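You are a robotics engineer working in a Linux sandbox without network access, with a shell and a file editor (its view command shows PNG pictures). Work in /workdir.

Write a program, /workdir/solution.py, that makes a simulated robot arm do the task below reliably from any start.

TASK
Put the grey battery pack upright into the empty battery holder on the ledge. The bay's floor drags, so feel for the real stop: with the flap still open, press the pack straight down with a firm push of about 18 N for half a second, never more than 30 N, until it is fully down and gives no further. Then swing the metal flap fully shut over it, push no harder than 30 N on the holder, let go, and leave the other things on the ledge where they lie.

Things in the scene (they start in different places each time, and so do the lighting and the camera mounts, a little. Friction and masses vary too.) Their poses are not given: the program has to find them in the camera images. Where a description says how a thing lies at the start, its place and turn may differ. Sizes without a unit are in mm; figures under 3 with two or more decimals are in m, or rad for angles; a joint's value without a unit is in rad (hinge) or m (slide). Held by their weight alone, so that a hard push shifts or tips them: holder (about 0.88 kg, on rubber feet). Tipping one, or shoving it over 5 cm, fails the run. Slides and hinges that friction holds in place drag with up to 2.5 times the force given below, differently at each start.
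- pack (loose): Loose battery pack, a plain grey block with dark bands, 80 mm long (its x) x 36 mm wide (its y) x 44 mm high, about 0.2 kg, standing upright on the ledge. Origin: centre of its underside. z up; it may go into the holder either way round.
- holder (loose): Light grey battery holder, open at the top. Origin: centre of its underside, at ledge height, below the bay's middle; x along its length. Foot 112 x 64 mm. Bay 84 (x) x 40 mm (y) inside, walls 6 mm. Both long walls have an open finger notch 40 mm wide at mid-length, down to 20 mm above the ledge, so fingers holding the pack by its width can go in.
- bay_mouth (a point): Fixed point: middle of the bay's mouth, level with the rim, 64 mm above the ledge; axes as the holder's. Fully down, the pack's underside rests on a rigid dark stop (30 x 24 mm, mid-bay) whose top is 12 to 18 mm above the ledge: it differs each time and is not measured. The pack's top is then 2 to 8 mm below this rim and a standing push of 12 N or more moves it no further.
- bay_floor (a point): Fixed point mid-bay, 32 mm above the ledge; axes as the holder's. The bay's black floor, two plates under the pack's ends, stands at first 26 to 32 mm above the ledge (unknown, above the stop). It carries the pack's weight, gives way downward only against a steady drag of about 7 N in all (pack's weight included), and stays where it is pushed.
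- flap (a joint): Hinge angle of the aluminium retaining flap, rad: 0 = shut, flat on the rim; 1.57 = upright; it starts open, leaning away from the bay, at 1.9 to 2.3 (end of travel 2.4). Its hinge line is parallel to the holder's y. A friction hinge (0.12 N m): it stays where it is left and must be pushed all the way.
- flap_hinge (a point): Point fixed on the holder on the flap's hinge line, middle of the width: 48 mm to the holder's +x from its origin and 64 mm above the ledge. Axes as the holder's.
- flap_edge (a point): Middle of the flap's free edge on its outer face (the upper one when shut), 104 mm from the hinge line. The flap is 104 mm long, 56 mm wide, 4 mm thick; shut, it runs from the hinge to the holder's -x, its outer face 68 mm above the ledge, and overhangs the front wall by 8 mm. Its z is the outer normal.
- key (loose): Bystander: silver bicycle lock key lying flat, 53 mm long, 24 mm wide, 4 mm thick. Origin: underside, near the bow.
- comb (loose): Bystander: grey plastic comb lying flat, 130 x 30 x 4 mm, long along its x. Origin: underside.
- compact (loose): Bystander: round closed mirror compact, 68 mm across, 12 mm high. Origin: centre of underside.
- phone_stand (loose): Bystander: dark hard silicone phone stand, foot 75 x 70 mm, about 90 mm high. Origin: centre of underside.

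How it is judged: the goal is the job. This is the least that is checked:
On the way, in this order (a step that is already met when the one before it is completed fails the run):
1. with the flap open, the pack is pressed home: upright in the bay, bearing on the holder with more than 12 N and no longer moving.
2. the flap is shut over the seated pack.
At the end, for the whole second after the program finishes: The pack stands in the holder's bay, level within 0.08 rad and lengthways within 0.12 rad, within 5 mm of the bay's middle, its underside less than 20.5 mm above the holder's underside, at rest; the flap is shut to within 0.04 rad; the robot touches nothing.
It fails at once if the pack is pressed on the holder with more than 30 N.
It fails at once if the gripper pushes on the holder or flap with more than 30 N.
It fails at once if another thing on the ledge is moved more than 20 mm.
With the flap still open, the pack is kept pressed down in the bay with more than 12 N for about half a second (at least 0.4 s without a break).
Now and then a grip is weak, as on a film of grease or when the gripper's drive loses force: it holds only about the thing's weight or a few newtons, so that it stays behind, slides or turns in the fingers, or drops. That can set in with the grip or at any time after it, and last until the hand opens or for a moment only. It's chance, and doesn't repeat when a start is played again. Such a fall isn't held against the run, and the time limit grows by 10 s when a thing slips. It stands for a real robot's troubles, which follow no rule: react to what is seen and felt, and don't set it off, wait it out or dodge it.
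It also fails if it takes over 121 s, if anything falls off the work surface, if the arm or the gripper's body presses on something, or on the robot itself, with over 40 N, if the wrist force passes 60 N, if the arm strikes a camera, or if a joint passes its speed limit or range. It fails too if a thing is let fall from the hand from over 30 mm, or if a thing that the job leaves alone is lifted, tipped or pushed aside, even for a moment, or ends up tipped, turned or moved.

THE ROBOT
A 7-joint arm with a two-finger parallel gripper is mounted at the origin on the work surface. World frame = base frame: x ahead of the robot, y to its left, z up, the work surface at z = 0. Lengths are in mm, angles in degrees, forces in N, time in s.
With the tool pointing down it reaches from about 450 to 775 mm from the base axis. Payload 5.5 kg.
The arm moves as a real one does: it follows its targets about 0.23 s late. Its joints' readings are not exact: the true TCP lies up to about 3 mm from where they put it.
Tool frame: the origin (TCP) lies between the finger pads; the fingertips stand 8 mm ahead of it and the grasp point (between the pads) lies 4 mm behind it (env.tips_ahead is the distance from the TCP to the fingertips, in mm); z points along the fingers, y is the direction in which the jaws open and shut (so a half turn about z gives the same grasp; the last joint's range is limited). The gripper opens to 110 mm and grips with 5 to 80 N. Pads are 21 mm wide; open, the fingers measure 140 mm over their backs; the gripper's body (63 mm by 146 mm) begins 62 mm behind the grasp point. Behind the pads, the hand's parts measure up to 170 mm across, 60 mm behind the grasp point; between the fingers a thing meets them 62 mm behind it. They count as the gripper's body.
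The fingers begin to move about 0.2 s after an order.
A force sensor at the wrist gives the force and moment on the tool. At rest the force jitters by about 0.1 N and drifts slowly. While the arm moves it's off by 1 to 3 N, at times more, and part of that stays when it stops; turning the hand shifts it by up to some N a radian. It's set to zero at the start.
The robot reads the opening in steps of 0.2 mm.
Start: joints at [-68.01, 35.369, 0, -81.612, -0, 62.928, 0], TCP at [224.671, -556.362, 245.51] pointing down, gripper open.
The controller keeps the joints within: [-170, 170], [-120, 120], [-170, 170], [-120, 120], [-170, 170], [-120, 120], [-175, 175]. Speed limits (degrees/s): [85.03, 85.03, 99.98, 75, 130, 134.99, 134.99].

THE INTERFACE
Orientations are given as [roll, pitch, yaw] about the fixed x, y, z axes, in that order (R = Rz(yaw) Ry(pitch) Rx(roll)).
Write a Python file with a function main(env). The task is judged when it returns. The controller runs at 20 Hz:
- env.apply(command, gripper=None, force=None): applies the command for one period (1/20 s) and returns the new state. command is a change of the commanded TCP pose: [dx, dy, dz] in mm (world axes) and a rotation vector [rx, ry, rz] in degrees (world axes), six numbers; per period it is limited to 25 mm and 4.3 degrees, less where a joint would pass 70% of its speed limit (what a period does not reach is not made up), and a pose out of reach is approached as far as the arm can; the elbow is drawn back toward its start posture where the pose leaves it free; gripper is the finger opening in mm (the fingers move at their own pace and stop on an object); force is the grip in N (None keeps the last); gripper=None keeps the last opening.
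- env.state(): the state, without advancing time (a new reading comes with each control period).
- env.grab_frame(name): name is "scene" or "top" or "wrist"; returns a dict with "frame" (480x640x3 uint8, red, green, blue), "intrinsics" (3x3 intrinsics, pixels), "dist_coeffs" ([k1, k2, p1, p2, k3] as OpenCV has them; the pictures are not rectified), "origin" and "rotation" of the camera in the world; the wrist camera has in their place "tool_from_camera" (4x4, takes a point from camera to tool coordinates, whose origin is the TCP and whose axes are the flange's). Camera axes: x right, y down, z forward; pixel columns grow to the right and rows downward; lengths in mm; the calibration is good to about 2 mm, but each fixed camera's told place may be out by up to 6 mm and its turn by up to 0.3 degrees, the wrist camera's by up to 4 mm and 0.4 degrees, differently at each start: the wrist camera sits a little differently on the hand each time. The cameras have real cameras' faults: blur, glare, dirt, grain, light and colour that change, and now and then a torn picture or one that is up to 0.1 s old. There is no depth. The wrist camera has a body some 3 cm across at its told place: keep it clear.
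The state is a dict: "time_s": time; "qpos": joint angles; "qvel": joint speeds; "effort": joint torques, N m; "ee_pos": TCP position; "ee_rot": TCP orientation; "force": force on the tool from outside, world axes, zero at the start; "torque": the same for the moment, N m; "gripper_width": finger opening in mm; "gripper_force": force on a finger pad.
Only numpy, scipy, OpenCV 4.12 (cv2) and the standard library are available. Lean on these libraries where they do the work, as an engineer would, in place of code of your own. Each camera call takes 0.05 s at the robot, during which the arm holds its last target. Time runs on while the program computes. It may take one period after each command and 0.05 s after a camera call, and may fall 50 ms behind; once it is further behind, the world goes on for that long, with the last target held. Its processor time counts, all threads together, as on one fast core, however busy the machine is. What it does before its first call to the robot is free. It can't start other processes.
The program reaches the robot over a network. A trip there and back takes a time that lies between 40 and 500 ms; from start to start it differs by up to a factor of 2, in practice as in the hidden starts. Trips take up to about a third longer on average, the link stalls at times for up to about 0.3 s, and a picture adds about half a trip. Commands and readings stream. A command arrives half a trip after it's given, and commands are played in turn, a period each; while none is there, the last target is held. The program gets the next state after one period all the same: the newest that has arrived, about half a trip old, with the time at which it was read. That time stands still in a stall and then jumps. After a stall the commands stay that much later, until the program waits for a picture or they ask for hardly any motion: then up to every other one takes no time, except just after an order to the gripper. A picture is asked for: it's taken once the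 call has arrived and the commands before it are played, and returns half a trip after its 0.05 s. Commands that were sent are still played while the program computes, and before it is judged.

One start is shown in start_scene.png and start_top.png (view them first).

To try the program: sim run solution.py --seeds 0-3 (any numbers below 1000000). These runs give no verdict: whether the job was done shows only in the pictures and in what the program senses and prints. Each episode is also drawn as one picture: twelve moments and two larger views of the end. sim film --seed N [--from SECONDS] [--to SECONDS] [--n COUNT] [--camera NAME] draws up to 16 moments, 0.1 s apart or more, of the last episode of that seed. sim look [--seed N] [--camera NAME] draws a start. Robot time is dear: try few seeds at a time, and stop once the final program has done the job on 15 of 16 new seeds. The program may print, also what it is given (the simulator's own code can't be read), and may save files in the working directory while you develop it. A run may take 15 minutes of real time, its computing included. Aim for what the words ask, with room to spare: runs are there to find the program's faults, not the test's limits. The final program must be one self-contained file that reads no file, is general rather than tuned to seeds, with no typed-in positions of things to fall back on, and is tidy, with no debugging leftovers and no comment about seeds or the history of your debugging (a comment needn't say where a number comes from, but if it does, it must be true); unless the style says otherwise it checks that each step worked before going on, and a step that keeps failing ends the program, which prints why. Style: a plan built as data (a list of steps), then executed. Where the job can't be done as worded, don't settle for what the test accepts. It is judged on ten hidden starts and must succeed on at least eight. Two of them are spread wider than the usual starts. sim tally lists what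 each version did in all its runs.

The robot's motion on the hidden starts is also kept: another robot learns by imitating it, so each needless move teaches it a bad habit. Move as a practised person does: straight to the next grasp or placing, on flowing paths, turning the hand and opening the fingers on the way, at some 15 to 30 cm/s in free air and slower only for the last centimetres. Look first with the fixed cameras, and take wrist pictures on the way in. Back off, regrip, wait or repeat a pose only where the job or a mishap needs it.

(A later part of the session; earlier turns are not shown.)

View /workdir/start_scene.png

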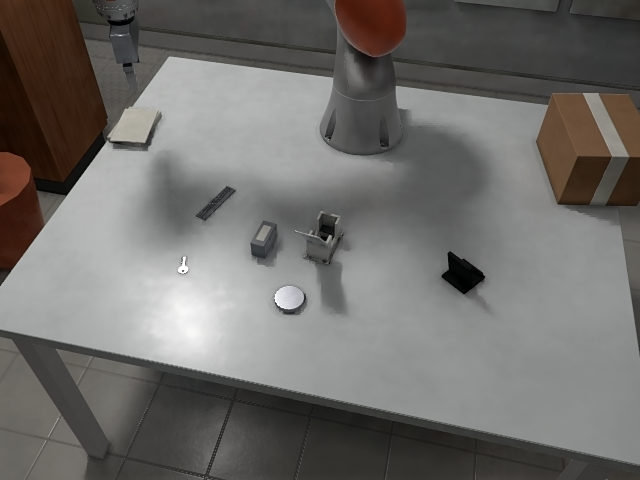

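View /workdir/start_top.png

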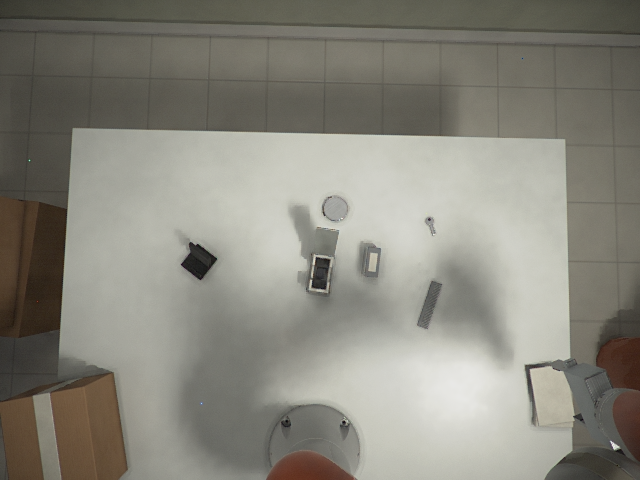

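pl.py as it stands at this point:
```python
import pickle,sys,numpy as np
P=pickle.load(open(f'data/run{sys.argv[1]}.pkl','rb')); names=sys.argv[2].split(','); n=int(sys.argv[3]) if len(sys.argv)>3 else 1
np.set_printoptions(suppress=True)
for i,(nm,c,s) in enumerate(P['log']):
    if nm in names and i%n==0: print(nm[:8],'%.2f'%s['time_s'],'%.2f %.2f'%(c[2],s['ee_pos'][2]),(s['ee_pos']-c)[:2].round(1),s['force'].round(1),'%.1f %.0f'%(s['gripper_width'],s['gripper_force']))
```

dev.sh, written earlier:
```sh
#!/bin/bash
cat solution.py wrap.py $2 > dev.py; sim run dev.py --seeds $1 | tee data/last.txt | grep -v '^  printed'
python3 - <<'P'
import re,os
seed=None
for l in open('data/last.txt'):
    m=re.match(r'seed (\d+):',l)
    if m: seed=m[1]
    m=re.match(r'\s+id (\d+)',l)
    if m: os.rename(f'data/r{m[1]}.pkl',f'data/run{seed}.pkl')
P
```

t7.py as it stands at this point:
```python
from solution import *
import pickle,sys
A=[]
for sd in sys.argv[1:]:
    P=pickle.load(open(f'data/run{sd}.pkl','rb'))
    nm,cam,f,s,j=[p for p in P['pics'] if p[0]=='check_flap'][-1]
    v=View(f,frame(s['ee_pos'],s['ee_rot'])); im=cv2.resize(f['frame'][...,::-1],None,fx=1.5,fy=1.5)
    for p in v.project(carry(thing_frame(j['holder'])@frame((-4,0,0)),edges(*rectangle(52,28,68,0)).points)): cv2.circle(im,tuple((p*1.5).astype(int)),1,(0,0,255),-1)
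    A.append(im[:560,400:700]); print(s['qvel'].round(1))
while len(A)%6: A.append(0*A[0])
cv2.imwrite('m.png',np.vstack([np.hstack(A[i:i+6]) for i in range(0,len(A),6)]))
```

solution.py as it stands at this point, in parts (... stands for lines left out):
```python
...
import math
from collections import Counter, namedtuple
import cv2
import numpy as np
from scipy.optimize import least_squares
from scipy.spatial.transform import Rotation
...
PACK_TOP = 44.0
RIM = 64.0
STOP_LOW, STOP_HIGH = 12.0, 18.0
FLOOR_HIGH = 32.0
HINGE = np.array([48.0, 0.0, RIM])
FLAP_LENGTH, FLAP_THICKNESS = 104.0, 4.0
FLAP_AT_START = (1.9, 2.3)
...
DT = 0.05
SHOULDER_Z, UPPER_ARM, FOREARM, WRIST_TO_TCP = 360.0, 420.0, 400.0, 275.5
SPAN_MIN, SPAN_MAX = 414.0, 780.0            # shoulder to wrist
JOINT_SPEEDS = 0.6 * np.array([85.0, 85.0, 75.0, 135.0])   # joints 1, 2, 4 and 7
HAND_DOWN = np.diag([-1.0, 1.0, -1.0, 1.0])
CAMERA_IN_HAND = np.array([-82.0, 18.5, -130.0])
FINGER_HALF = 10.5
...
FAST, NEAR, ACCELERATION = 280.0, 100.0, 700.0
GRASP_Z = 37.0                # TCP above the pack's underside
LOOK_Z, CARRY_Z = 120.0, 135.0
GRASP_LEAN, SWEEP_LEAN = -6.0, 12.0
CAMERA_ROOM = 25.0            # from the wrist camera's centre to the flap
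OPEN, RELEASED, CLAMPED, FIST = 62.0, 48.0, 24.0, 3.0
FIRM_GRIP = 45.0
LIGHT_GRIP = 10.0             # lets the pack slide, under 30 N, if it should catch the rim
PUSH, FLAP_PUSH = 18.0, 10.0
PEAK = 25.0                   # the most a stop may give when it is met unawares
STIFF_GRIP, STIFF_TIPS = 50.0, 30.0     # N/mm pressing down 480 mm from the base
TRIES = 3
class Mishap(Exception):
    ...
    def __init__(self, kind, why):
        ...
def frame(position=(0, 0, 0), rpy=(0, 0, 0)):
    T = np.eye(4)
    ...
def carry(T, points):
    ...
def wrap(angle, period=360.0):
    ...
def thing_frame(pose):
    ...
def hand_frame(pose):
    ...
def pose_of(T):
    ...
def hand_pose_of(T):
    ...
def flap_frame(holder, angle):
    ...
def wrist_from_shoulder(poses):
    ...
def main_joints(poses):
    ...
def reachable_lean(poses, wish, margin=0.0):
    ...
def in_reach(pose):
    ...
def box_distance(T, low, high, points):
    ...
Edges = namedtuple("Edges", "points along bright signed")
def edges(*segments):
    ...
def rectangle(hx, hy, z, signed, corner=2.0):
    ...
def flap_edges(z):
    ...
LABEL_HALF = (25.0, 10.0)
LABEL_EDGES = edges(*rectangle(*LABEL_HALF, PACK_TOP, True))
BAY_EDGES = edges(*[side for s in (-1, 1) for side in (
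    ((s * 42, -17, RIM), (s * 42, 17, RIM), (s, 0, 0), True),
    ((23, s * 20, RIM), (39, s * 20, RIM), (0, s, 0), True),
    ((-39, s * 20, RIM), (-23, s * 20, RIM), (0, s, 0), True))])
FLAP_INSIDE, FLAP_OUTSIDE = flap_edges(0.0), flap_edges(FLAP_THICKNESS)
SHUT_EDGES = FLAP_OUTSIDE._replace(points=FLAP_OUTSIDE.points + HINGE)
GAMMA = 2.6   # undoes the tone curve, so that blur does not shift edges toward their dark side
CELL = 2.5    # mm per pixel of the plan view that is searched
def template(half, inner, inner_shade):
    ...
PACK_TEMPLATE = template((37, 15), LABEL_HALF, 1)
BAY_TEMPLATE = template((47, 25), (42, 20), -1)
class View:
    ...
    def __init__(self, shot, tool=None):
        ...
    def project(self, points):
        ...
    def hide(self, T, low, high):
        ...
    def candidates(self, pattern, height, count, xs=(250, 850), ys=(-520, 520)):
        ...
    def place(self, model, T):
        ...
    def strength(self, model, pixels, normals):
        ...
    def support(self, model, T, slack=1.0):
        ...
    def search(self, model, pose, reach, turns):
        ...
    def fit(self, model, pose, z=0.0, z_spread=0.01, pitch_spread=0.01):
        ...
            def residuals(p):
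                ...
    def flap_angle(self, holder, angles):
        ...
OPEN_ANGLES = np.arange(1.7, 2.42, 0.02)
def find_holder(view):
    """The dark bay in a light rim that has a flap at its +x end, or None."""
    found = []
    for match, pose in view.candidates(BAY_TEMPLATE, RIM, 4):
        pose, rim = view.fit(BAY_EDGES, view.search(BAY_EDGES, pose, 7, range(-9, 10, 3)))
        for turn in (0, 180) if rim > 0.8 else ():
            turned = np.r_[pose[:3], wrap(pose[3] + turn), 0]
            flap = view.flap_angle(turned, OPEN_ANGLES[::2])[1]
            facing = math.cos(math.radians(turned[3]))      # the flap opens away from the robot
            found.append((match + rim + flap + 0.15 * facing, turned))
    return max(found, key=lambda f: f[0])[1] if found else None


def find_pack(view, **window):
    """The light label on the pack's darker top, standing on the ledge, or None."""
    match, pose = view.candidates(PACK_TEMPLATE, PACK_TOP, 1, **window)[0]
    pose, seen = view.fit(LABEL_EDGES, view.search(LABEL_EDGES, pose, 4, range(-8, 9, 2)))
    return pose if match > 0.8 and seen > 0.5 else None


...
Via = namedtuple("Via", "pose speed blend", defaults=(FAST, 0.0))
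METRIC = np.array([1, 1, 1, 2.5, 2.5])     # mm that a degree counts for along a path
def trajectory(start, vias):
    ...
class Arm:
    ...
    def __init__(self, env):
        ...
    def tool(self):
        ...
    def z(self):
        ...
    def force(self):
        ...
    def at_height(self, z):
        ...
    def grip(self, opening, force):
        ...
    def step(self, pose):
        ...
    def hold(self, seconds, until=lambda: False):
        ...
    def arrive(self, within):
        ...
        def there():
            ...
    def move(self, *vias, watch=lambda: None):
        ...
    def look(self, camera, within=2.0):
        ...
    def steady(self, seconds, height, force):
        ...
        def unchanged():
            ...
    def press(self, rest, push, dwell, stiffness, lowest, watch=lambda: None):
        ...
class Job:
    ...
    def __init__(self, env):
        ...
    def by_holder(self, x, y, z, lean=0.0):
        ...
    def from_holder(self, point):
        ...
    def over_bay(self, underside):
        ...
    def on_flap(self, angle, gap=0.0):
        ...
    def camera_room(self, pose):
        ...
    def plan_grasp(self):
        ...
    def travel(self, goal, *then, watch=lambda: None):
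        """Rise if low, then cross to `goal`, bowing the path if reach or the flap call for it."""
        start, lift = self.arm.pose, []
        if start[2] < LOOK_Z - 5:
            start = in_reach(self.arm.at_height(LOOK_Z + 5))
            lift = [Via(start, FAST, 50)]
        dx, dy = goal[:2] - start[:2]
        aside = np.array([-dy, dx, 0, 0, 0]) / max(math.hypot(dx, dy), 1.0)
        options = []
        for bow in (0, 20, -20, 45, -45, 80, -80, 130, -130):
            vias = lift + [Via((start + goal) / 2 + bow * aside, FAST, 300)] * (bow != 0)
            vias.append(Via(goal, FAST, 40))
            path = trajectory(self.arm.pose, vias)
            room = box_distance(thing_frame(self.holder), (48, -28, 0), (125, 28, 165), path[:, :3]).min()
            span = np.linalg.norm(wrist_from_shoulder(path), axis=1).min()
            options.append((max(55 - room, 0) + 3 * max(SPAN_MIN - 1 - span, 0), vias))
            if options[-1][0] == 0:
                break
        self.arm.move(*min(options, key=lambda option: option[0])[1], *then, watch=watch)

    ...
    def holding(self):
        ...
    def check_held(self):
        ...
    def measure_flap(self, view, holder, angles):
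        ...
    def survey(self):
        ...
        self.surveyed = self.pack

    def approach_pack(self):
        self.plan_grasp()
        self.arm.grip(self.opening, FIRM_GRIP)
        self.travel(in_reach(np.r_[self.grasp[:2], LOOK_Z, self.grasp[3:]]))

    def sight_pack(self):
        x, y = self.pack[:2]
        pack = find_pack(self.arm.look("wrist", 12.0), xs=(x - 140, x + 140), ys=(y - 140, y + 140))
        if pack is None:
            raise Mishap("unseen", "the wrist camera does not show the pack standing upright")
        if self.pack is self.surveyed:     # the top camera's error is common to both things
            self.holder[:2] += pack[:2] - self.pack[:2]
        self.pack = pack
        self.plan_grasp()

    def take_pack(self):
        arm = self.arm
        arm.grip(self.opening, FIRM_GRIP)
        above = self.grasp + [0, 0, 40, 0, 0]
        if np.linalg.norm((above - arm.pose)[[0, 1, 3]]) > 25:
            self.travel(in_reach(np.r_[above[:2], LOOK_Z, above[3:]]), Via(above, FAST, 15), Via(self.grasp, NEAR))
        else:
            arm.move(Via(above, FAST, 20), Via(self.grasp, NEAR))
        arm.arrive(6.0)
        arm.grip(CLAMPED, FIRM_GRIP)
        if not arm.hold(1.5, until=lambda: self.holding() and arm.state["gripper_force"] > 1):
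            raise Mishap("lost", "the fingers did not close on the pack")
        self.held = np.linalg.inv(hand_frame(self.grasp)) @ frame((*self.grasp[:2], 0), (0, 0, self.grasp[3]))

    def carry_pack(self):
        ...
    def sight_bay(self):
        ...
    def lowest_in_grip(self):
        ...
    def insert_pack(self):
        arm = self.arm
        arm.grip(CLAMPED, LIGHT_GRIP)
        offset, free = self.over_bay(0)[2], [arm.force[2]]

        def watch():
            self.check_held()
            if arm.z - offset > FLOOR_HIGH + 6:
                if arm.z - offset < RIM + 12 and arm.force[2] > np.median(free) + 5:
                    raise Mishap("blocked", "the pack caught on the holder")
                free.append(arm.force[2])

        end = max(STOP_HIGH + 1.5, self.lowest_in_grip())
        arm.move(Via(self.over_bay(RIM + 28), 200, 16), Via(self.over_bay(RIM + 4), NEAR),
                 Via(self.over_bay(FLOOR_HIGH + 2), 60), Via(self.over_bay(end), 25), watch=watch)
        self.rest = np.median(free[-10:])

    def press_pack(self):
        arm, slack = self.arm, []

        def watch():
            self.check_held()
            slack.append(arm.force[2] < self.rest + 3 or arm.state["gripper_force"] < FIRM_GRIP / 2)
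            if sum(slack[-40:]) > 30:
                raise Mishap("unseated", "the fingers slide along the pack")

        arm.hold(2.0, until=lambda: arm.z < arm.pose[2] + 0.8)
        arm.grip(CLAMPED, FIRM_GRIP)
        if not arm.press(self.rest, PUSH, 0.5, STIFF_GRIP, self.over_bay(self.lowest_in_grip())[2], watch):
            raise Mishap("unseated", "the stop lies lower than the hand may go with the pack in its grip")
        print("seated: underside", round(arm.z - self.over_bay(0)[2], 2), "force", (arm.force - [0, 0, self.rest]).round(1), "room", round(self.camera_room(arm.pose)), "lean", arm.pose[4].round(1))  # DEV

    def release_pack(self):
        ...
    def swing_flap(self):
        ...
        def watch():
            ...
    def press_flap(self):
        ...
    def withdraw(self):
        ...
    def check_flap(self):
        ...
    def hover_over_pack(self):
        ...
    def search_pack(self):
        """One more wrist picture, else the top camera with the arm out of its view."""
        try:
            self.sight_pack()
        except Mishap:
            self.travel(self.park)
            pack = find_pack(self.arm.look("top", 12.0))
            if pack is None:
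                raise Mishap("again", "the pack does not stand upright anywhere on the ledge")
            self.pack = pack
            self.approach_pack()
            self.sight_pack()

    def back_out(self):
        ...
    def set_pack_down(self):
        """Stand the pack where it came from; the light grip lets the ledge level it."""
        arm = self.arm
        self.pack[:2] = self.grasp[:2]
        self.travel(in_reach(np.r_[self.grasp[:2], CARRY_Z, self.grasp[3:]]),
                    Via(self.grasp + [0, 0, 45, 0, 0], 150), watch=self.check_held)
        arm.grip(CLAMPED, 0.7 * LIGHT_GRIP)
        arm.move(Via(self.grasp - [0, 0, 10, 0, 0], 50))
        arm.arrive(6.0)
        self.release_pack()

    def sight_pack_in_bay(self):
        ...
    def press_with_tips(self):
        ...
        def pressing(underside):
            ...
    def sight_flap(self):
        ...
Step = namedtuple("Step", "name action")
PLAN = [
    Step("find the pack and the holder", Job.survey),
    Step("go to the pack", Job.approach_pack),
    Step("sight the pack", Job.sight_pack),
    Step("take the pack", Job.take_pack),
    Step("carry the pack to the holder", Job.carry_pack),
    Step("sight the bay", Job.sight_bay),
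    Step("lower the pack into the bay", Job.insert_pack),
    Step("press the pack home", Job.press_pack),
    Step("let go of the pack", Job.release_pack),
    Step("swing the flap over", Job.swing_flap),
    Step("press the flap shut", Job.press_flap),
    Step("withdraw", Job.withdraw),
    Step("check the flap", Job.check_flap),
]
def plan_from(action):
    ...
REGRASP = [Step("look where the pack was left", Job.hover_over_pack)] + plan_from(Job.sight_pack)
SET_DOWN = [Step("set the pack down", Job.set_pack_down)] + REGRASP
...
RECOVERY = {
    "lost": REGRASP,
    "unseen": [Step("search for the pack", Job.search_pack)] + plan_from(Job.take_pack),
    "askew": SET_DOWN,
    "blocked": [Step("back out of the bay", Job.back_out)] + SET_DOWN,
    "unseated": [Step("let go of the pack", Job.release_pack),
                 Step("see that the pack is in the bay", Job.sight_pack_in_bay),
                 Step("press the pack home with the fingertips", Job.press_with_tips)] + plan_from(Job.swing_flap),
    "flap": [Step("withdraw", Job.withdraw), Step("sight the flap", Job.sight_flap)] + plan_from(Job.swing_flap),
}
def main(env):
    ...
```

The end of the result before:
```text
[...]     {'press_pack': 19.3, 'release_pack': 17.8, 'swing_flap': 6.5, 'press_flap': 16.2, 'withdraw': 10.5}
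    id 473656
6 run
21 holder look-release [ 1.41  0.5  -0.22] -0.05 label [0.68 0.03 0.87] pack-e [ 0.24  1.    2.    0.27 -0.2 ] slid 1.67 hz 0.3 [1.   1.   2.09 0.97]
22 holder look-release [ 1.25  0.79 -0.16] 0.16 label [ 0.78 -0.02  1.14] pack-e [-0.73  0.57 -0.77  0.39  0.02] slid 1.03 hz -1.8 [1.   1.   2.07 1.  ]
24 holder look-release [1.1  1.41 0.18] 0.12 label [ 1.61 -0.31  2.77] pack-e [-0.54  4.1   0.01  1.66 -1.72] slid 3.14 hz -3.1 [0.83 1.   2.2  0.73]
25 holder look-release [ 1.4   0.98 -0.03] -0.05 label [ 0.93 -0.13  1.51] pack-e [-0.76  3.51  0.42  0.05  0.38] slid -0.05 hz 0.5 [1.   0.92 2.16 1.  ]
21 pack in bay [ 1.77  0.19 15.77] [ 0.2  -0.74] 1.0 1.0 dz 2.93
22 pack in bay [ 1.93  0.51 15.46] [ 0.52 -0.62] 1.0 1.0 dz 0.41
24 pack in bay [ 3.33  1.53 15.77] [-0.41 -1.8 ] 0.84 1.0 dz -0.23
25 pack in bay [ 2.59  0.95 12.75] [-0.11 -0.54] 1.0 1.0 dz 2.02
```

```bash
cd /workdir; cat > t8.py <<'E'
from solution import *
import pickle,sys
A=[]
for sd,name in [(20,'sight_pack'),(23,'sight_pack'),(24,'sight_bay'),(25,'sight_pack'),(22,'sight_bay'),(21,'sight_bay')]:
    P=pickle.load(open(f'data/run{sd}.pkl','rb'))
    nm,cam,f,s,j=[p for p in P['pics'] if p[0]==name][1 if sd==25 else 0]
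    v=View(f,frame(s['ee_pos'],s['ee_rot'])); im=f['frame'][...,::-1].copy()
    if name=='sight_pack':
        x,y=j['pack'][:2]; print(sd,j['pack'].round(1),v.candidates(PACK_TEMPLATE,44,2,xs=(x-140,x+140),ys=(y-140,y+140)),v.fit(LABEL_EDGES,v.search(LABEL_EDGES,j['pack'],15,range(-8,9,2))))
    A.append(im)
cv2.imwrite('m.png',np.vstack([np.hstack(A[:3]),np.hstack(A[3:])]))
E
python3 t8.py; python3 pl.py 25 sight_bay,insert_pack,hover_over_pack,carry_pack | sed -n 40,130p
```

View /workdir/m.png

```text
20 [ 524.1 -183.5    0.   -67.5   -0. ] [(0.7898128032684326, array([ 529.08326645, -178.4541666 ,    0.        ,  -70.        ,
          0.        ])), (0.7425283193588257, array([581.58326645, -83.4541666 ,   0.        , -90.        ,
         0.        ]))] (array([ 5.28512700e+02, -1.76434570e+02,  6.73404278e-05, -6.78611638e+01,
        5.14331198e-05]), 1.0)
23 [ 604.5 -166.7   -0.    66.8   -0. ] [(0.7768510580062866, array([ 612.04478499, -159.21041865,    0.        ,   70.        ,
          0.        ])), (0.6896275281906128, array([ 527.04478499, -234.21041865,    0.        ,  -10.        ,
          0.        ]))] (array([ 6.09362747e+02, -1.59906745e+02,  8.87752845e-05,  6.61782083e+01,
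       -6.59507206e-05]), 1.0)
25 [490.4  21.6   0.   33.4   0. ] [(0.916869044303894, array([472.85869643,   4.14127392,   0.        ,  20.        ,
         0.        ])), (0.6259941458702087, array([407.85869643, -15.85872608,   0.        ,  10.        ,
         0.        ]))] (array([4.72542161e+02, 5.20061593e+00, 4.03263027e-05, 1.51956302e+01,
       6.54562274e-05]), 1.0)
sight_ba 8.20 135.00 134.30 [ 0.9 -9.4] [-0.3  1.2 -1.6] 35.8 45
sight_ba 8.24 135.00 134.50 [ 0.7 -6.8] [ 0.4  0.6 -1. ] 35.8 45
sight_ba 8.28 135.00 134.62 [ 0.5 -4.9] [ 0.3  0.6 -1. ] 35.8 45
sight_ba 8.28 135.00 134.62 [ 0.5 -4.9] [ 0.3  0.6 -1. ] 35.8 45
sight_ba 8.28 135.00 134.62 [ 0.5 -4.9] [ 0.3  0.6 -1. ] 35.8 45
sight_ba 8.28 135.00 134.62 [ 0.5 -4.9] [ 0.3  0.6 -1. ] 35.8 45
sight_ba 8.28 135.00 134.62 [ 0.5 -4.9] [ 0.3  0.6 -1. ] 35.8 45
sight_ba 8.49 135.00 134.90 [ 0.  -0.9] [-0.2  0.3 -1.7] 35.8 45
insert_p 9.22 134.94 135.00 [-0.1 -0.9] [ 0.  -0.  -1.5] 35.8 45
insert_p 9.27 134.75 134.96 [-0.5 -3.4] [ 0.  -0.1 -1.6] 35.8 45
insert_p 9.34 134.43 134.97 [-0.9 -7.6] [-0.  -0.1 -1.6] 35.8 45
insert_p 9.39 133.99 134.97 [ -1.6 -13.5] [-0.1 -0.1 -1.6] 35.8 45
insert_p 9.43 133.43 134.97 [ -2.5 -21.1] [-0.  -0.1 -1.6] 35.8 45
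insert_p 9.47 132.74 134.96 [ -3.5 -30.4] [ 0.  -0.  -1.7] 35.8 45
insert_p 9.52 132.01 134.96 [ -4.7 -40.2] [-0.1 -0.  -1.7] 36.1 10
insert_p 9.55 131.28 134.96 [ -5.8 -50. ] [-0.1 -0.1 -1.7] 36.1 10
insert_p 9.60 130.57 134.96 [ -6.8 -59.4] [-0.1 -0.5 -1.7] 36.1 10
insert_p 9.68 129.96 134.92 [ -7.6 -66.8] [-0.2 -0.3 -1.6] 36.1 10
insert_p 9.72 128.72 134.84 [ -8.2 -72. ] [-0.3 -0.9 -0.5] 35.8 10
insert_p 9.75 125.72 134.78 [ -8.6 -75.3] [-0.4 -1.5 -1.1] 35.8 10
insert_p 9.78 120.84 134.65 [ -8.7 -76. ] [-0.5 -1.4 -0.3] 34.3 0
insert_p 9.83 115.62 134.46 [ -8.3 -73.1] [-0.1 -1.2 -0.2] 27.6 0
insert_p 9.93 111.72 133.67 [ -6.9 -62.8] [ 0.2 -1.4  0.2] 24.4 0
insert_p 9.99 109.11 133.03 [ -5.9 -54.7] [-0.  -1.2 -0. ] 24.2 0
insert_p 10.04 107.81 132.45 [ -4.9 -46.8] [-0.4 -0.3  0.1] 24.0 0
hover_ov 10.09 108.62 131.82 [ -3.9 -38.5] [-0.2  0.3  0.9] 24.0 0
hover_ov 10.13 110.99 131.25 [ -3.1 -31.8] [ 0.8  1.5 -0.4] 24.0 0
hover_ov 10.18 114.95 130.18 [ -2.3 -24.3] [0.8 1.  0.1] 24.0 0
hover_ov 10.22 119.89 128.82 [ -1.2 -18.5] [-0.2  1.2  0.4] 24.0 0
hover_ov 10.28 123.11 126.40 [  1.1 -12. ] [-0.   2.   0.8] 24.0 0
hover_ov 10.32 124.57 123.27 [ 4.7 -5.8] [0.5 1.6 0.3] 24.0 0
hover_ov 10.39 124.47 118.99 [10.   1.1] [ 0.1  0.4 -0.3] 24.0 0
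hover_ov 10.44 124.15 115.94 [16.3  7. ] [-0.2  0.4 -0.5] 24.0 0
hover_ov 10.48 123.77 113.97 [23.8 12.9] [-0.5  0.2 -0.7] 24.0 0
hover_ov 10.53 123.34 112.57 [31.1 19.4] [-0.5 -0.1 -1. ] 24.0 0
hover_ov 10.57 122.91 112.23 [35.6 25.7] [-0.3 -0.3 -1.3] 24.0 0
hover_ov 10.57 122.50 112.25 [37.5 31.8] [-0.3 -0.1 -1.1] 24.6 0
hover_ov 10.62 122.09 113.08 [36.9 38.3] [ 0.2  0.1 -0.9] 35.6 0
hover_ov 10.68 121.65 114.86 [33.6 45.4] [ 0.3  0.6 -0.3] 51.3 0
hover_ov 10.79 121.22 119.76 [25.  50.9] [0.9 0.9 1.3] 61.2 0
hover_ov 10.82 120.85 120.79 [17.2 56. ] [1.  0.9 1.6] 61.6 0
hover_ov 10.88 120.54 121.86 [ 8.7 58.9] [0.6 0.6 1.5] 61.8 0
hover_ov 10.93 120.31 122.53 [ 0.3 59.7] [0.8 0.6 1. ] 62.0 0
hover_ov 10.93 120.14 122.53 [-2.5 62.6] [0.8 0.6 1. ] 62.0 0
hover_ov 10.95 120.03 122.70 [-6.7 62.5] [1.2 0.6 0.5] 62.0 0
hover_ov 11.00 120.00 122.90 [-12.4  58.9] [-0.8  0.1  0.4] 62.0 0
carry_pa 14.52 37.82 37.04 [0. 0.] [-0.4  0.2  1.1] 35.8 45
carry_pa 14.57 40.19 37.03 [ 0. -0.] [-0.3  0.3  1.2] 35.8 45
carry_pa 14.62 44.17 37.03 [0. 0.] [-0.3  0.3  1.2] 35.8 45
carry_pa 14.68 49.74 37.03 [-0. -0.] [-0.3  0.1  0.8] 35.8 11
carry_pa 14.72 56.91 37.03 [0. 0.] [-0.3 -0.   0.6] 36.1 5
carry_pa 14.78 65.67 37.02 [-0. -0.] [-0.3  0.   0.6] 36.1 5
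carry_pa 14.80 76.02 37.03 [0. 0.] [-0.2  0.   0.5] 36.1 5
carry_pa 14.82 87.90 37.01 [-0.  0.] [-0.3  0.1  0.6] 36.1 4
carry_pa 14.87 99.23 37.01 [-0.  0.] [-0.1  0.2 -0. ] 36.1 4
carry_pa 14.92 108.85 37.12 [-0.6 -0.2] [-0.3  0.3 -0.5] 36.1 4
carry_pa 15.03 116.47 38.97 [-1.7 -0.9] [ 0.5 -0.  -1.7] 36.1 4
carry_pa 15.07 122.41 40.75 [-3.4 -1.8] [ 0.3  0.  -1.5] 36.1 4
carry_pa 15.12 126.90 43.90 [-5.9 -3.1] [ 0.3 -0.  -1.8] 36.1 4
carry_pa 15.18 129.79 50.11 [-9.  -4.8] [-0.  -0.2 -1.4] 35.8 4
carry_pa 15.23 131.39 56.44 [-11.9  -6.3] [ 0.6 -0.4 -1.2] 29.6 0
hover_ov 15.28 130.91 62.79 [-11.3  -6.1] [-0.  -0.2 -0.9] 26.2 0
hover_ov 15.32 129.53 71.29 [-9.6 -5.3] [-0.6 -0.2  0.2] 24.9 0
hover_ov 15.38 127.20 79.74 [-7. -4.] [-0.6 -0.3  0.4] 24.2 0
hover_ov 15.43 124.19 88.09 [-3.7 -2.2] [-0.1 -1.1  0.9] 24.2 0
hover_ov 15.47 121.86 96.11 [-0.8 -0.8] [ 0.8 -0.8  0.9] 24.0 0
hover_ov 15.53 120.48 104.66 [1.5 0.3] [ 0.1 -0.6  0.8] 24.0 0
hover_ov 15.58 120.00 111.08 [3.2 1.1] [ 0.1 -1.6  1. ] 24.0 0
carry_pa 18.43 37.82 37.05 [-0. -0.] [-0.3 -0.1  2.9] 35.8 45
carry_pa 18.46 40.20 37.07 [ 0. -0.] [-0.3  0.   3. ] 35.8 45
carry_pa 18.51 44.19 37.05 [0. 0.] [-0.5  0.1  3.2] 35.8 45
carry_pa 18.56 49.77 37.06 [ 0. -0.] [-0.6  0.   3.4] 35.8 45
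carry_pa 18.63 56.95 37.04 [0. 0.] [-0.5  0.   3.4] 35.8 45
carry_pa 18.68 65.73 37.06 [ 0. -0.] [-0.6  0.   3.3] 35.8 45
carry_pa 18.70 76.11 37.06 [0. 0.] [-0.6  0.   3.5] 35.8 45
carry_pa 18.75 88.02 37.05 [ 0. -0.] [-0.5  0.   3.4] 35.8 45
carry_pa 18.81 99.35 37.14 [-0.1 -0. ] [-0.1 -0.1 -1.8] 35.8 45
carry_pa 18.86 108.95 37.46 [-0.7 -0.2] [ 0.3  0.1 -2.2] 35.8 45
carry_pa 18.91 116.56 38.42 [-2.  -0.6] [ 0.3  0.2 -2.4] 35.8 45
carry_pa 18.98 122.48 41.64 [-4.  -1.2] [ 0.3  0.2 -3.4] 35.8 45
carry_pa 19.03 126.96 45.25 [-6.7 -2. ] [ 0.  -0.3 -3. ] 35.8 45
carry_pa 19.03 129.84 45.25 [-10.2  -3. ] [ 0.  -0.3 -3. ] 35.8 45
carry_pa 19.07 131.42 49.22 [-13.5  -4. ] [-0.3 -0.6 -3.2] 35.8 45
carry_pa 19.12 132.71 55.31 [-16.1  -4.8] [-1.1 -0.5 -3.4] 35.8 45
carry_pa 19.19 133.71 65.57 [-18.1  -5.4] [ 0.1 -0.4 -3. ] 35.8 45
carry_pa 19.24 134.43 74.50 [-19.4  -5.8] [-0.7 -0.4 -1.8] 35.8 45
carry_pa 19.33 134.85 91.34 [-19.5  -6.1] [-0.8 -0.9 -0. ] 35.8 45
carry_pa 19.38 135.00 99.76 [-19.1  -6. ] [-0.6 -0.1 -0.5] 35.8 45
sight_ba 19.43 135.00 107.27 [-17.8  -5.8] [-1.8 -0.8 -1.3] 35.8 45
sight_ba 19.48 135.00 113.60 [-16.1  -5.3] [-1.6 -0.1 -0. ] 35.8 45
sight_ba 19.50 135.00 115.44 [-15.5  -5.1] [-1.6 -0.3 -0.2] 35.8 45
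```

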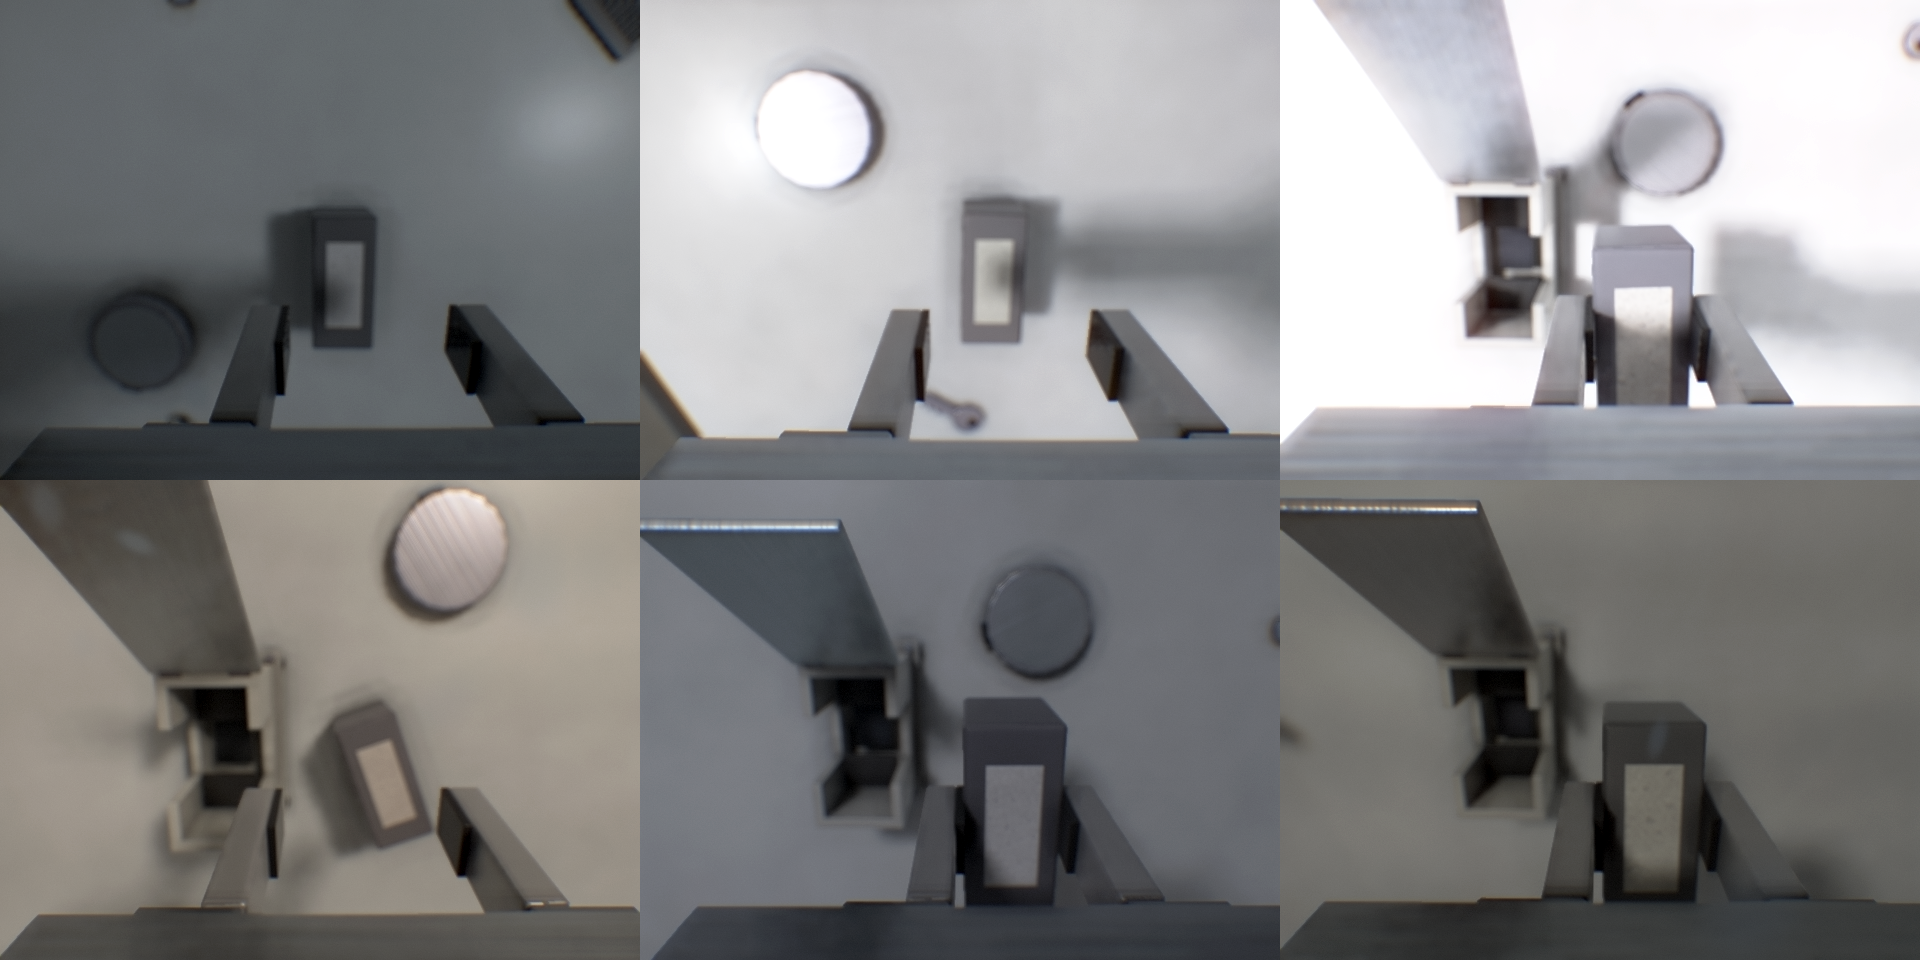

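```bash
cd /workdir; python3 - <<'E'
s=open('solution.py').read()
def R(a,b):
    global s
    assert s.count(a)==1,a
    s=s.replace(a,b)
R('''    match, pose = view.candidates(PACK_TEMPLATE, PACK_TOP, 1, **window)[0]
    pose, seen = view.fit(LABEL_EDGES, view.search(LABEL_EDGES, pose, 4, range(-8, 9, 2)))
    return pose if match > 0.8 and seen > 0.5 else None
''','''    found = []
    for match, pose in view.candidates(PACK_TEMPLATE, PACK_TOP, 3, **window):
        pose, seen = view.fit(LABEL_EDGES, view.search(LABEL_EDGES, pose, 5, range(-8, 9, 2)))
        if match > 0.5 and seen > 0.8:
            found.append((match + seen, pose))
    return max(found, key=lambda f: f[0])[1] if found else None
''')
R('''        arm.grip(CLAMPED, FIRM_GRIP)
        if not arm.hold(1.5''','''        arm.grip(CLAMPED, LIGHT_GRIP)
        if not arm.hold(1.5''')
R('''        arm.grip(CLAMPED, LIGHT_GRIP)
        offset''','''        offset''')
R("        arm.grip(CLAMPED, 0.7 * LIGHT_GRIP)\n","")
R('''        self.travel(in_reach(np.r_[self.grasp[:2], CARRY_Z, self.grasp[3:]]),
                    Via(self.grasp + [0, 0, 45, 0, 0], 150), watch=self.check_held)
        arm.move(Via(self.grasp - [0, 0, 10, 0, 0], 50))
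''','''        self.travel(in_reach(np.r_[self.grasp[:2], CARRY_Z, self.grasp[3:]]),
                    Via(self.grasp + [0, 0, 30, 0, 0], 150), Via(self.grasp - [0, 0, 10, 0, 0], 50),
                    watch=self.check_held)
''')
R('''            room = box_distance(thing_frame(self.holder), (48, -28, 0), (125, 28, 165), path[:, :3]).min()
''','''            room = box_distance(thing_frame(self.holder), (48, -28, 0), (125, 28, 165), path[:, :3])
            crowding = min(55, room[0] - 3, room[-1] - 3) - room.min()
''')
R("max(55 - room, 0)","max(crowding, 0)")
open('solution.py','w').write(s)
E
cat > t9.py <<'E'
from solution import *
import pickle,sys
np.set_printoptions(suppress=True,linewidth=200)
A=[]
for sd in sys.argv[1:]:
    P=pickle.load(open(f'data/run{sd}.pkl','rb'))
    nm,cam,f,s,j=[p for p in P['pics'] if p[0]=='sight_bay'][0]
    v=View(f,frame(s['ee_pos'],s['ee_rot'])); e=pose_of(v.tool@j['held'])
    pack,seen=v.fit(LABEL_EDGES, v.search(LABEL_EDGES, e, 12, [0]), e[2], 6.0, 6.0); print(sd,(pack-e).round(2),seen)
    im=cv2.resize(f['frame'][...,::-1],None,fx=4,fy=4,interpolation=cv2.INTER_CUBIC)
    for M in (LABEL_EDGES,edges(*rectangle(40,18,44,0)),edges(*rectangle(40,18,0,0))):
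        for p in v.place(M,thing_frame(pack))[0]: cv2.circle(im,tuple(np.round(p*4+1.5).astype(int)),1,(0,0,255),-1)
    A.append(im[840:1800,1200:1780])
cv2.imwrite('m.png',np.hstack(A))
E
python3 t9.py 24 22 25
cat > touch.py <<'E'
DEVPIC=False
def _touch(job):
    a=job.arm; off=job.over_bay(0)[2]
    a.move(Via(job.over_bay(RIM+28),200,16),Via(job.over_bay(RIM+4),NEAR),Via(job.over_bay(42),60)); a.grip(CLAMPED,50); a.hold(1.2)
    c=a.pose.copy(); R=thing_frame(job.holder)[:3,:3]; out=[]
    for ax in (0,1):
        for sg in (1,-1):
            f0=a.force; d=R[:,ax]*sg
            for i in range(90):
                a.step(a.pose+np.r_[d*0.05,0,0])
                if (a.force-f0)@d<-1.5: break
            out.append(sg*float((a.state['ee_pos']-c[:3])@d)); a.move(Via(c)); a.hold(1.0)
    print('walls',np.round(out,2),'pack offset x %.2f y %.2f'%(-(out[0]+out[1])/2,-(out[2]+out[3])/2))
PLAN[6:]=[Step('touch',_touch)]
E
for s in 20 21 22 23 24 25; do cp data/run$s.pkl data/run10$s.pkl; done; ./dev.sh 20,21,23,24,26 touch.py | grep -v -e drawn -e survey -e Done -e ' id '
```

View /workdir/m.png

```text
24 [-0.54  4.1   0.01  1.66 -1.72] 0.8333333333333334
22 [-0.73  0.57 -0.77  0.39  0.02] 1.0
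25 [-0.54  3.49  0.65  0.58  0.19] 1.0
seed 20: ran (27.2 s, 0.43 s of it while the program computed)
  peaks (forces smoothed over 0.04 s; joint_speed as a share of its limit): {'wrist_N': 4.04, 'joint_speed': 0.43}
    pack [0.25 0.77 1.49 0.2  0.88] 1.0 holder [ 5.3971e+02  9.2500e+00  2.9400e+00  2.7000e-01 -0.0000e+00] [ 0.  -0.4  2.9 -0.3 -0. ] 1.0 flap [2.16 0.99]
    walls [ 0.66 -3.32  1.52 -2.56] pack offset x 1.33 y 0.52
    {}
seed 21: ran (28.39 s, 0.47 s of it while the program computed)
  peaks (forces smoothed over 0.04 s; joint_speed as a share of its limit): {'wrist_N': 3.74, 'joint_speed': 0.53}
    pack [ 0.15  1.01  1.9   0.29 -0.12] 1.0 holder [ 4.2412e+02  1.3840e+02  2.5000e-01 -1.2220e+01 -0.0000e+00] [ 2.  -1.5  0.2 -0.5 -0. ] 1.0 flap [2.09 0.97]
    walls [ 1.19 -2.66  1.85 -1.92] pack offset x 0.74 y 0.03
    {}
seed 23: ran (29.61 s, 0.58 s of it while the program computed)
  peaks (forces smoothed over 0.04 s; joint_speed as a share of its limit): {'wrist_N': 4.36, 'joint_speed': 0.45}
    pack [ 3.    0.21  3.83 -0.14  0.7 ] 1.0 holder [414.67 108.63   3.28 -11.74  -0.  ] [-2.9 -1.3  3.3 -1.5 -0. ] 1.0 flap [1.92 0.95]
    walls [ 1.4  -1.08  1.7  -2.45] pack offset x -0.16 y 0.38
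    {'_touch': 5.1}
seed 24: ran (26.79 s, 0.38 s of it while the program computed)
  peaks (forces smoothed over 0.04 s; joint_speed as a share of its limit): {'wrist_N': 3.77, 'joint_speed': 0.5}
    pack [-0.47  4.14 -0.06  1.54 -1.65] 0.83 holder [ 5.5656e+02  1.0520e+01 -3.2200e+00 -1.6000e-01  0.0000e+00] [ 5.3 -0.5 -3.2 -0.6  0. ] 1.0 flap [2.2  0.74]
    walls [ 2.9  -0.64  0.95 -2.93] pack offset x -1.13 y 0.99
    {}
seed 26: ran (27.01 s, 0.24 s of it while the program computed)
  peaks (forces smoothed over 0.04 s; joint_speed as a share of its limit): {'wrist_N': 4.54, 'joint_speed': 0.5}
    pack [-0.54  1.81  1.32 -0.34  0.29] 1.0 holder [573.62 112.38   2.49   5.26  -0.  ] [ 2.   4.6  2.5 -0.6 -0. ] 1.0 flap [1.98 0.95]
    walls [ 0.45 -3.54  1.64 -2.38] pack offset x 1.55 y 0.37
    {'carry_pack': 5.2}
5 run
```

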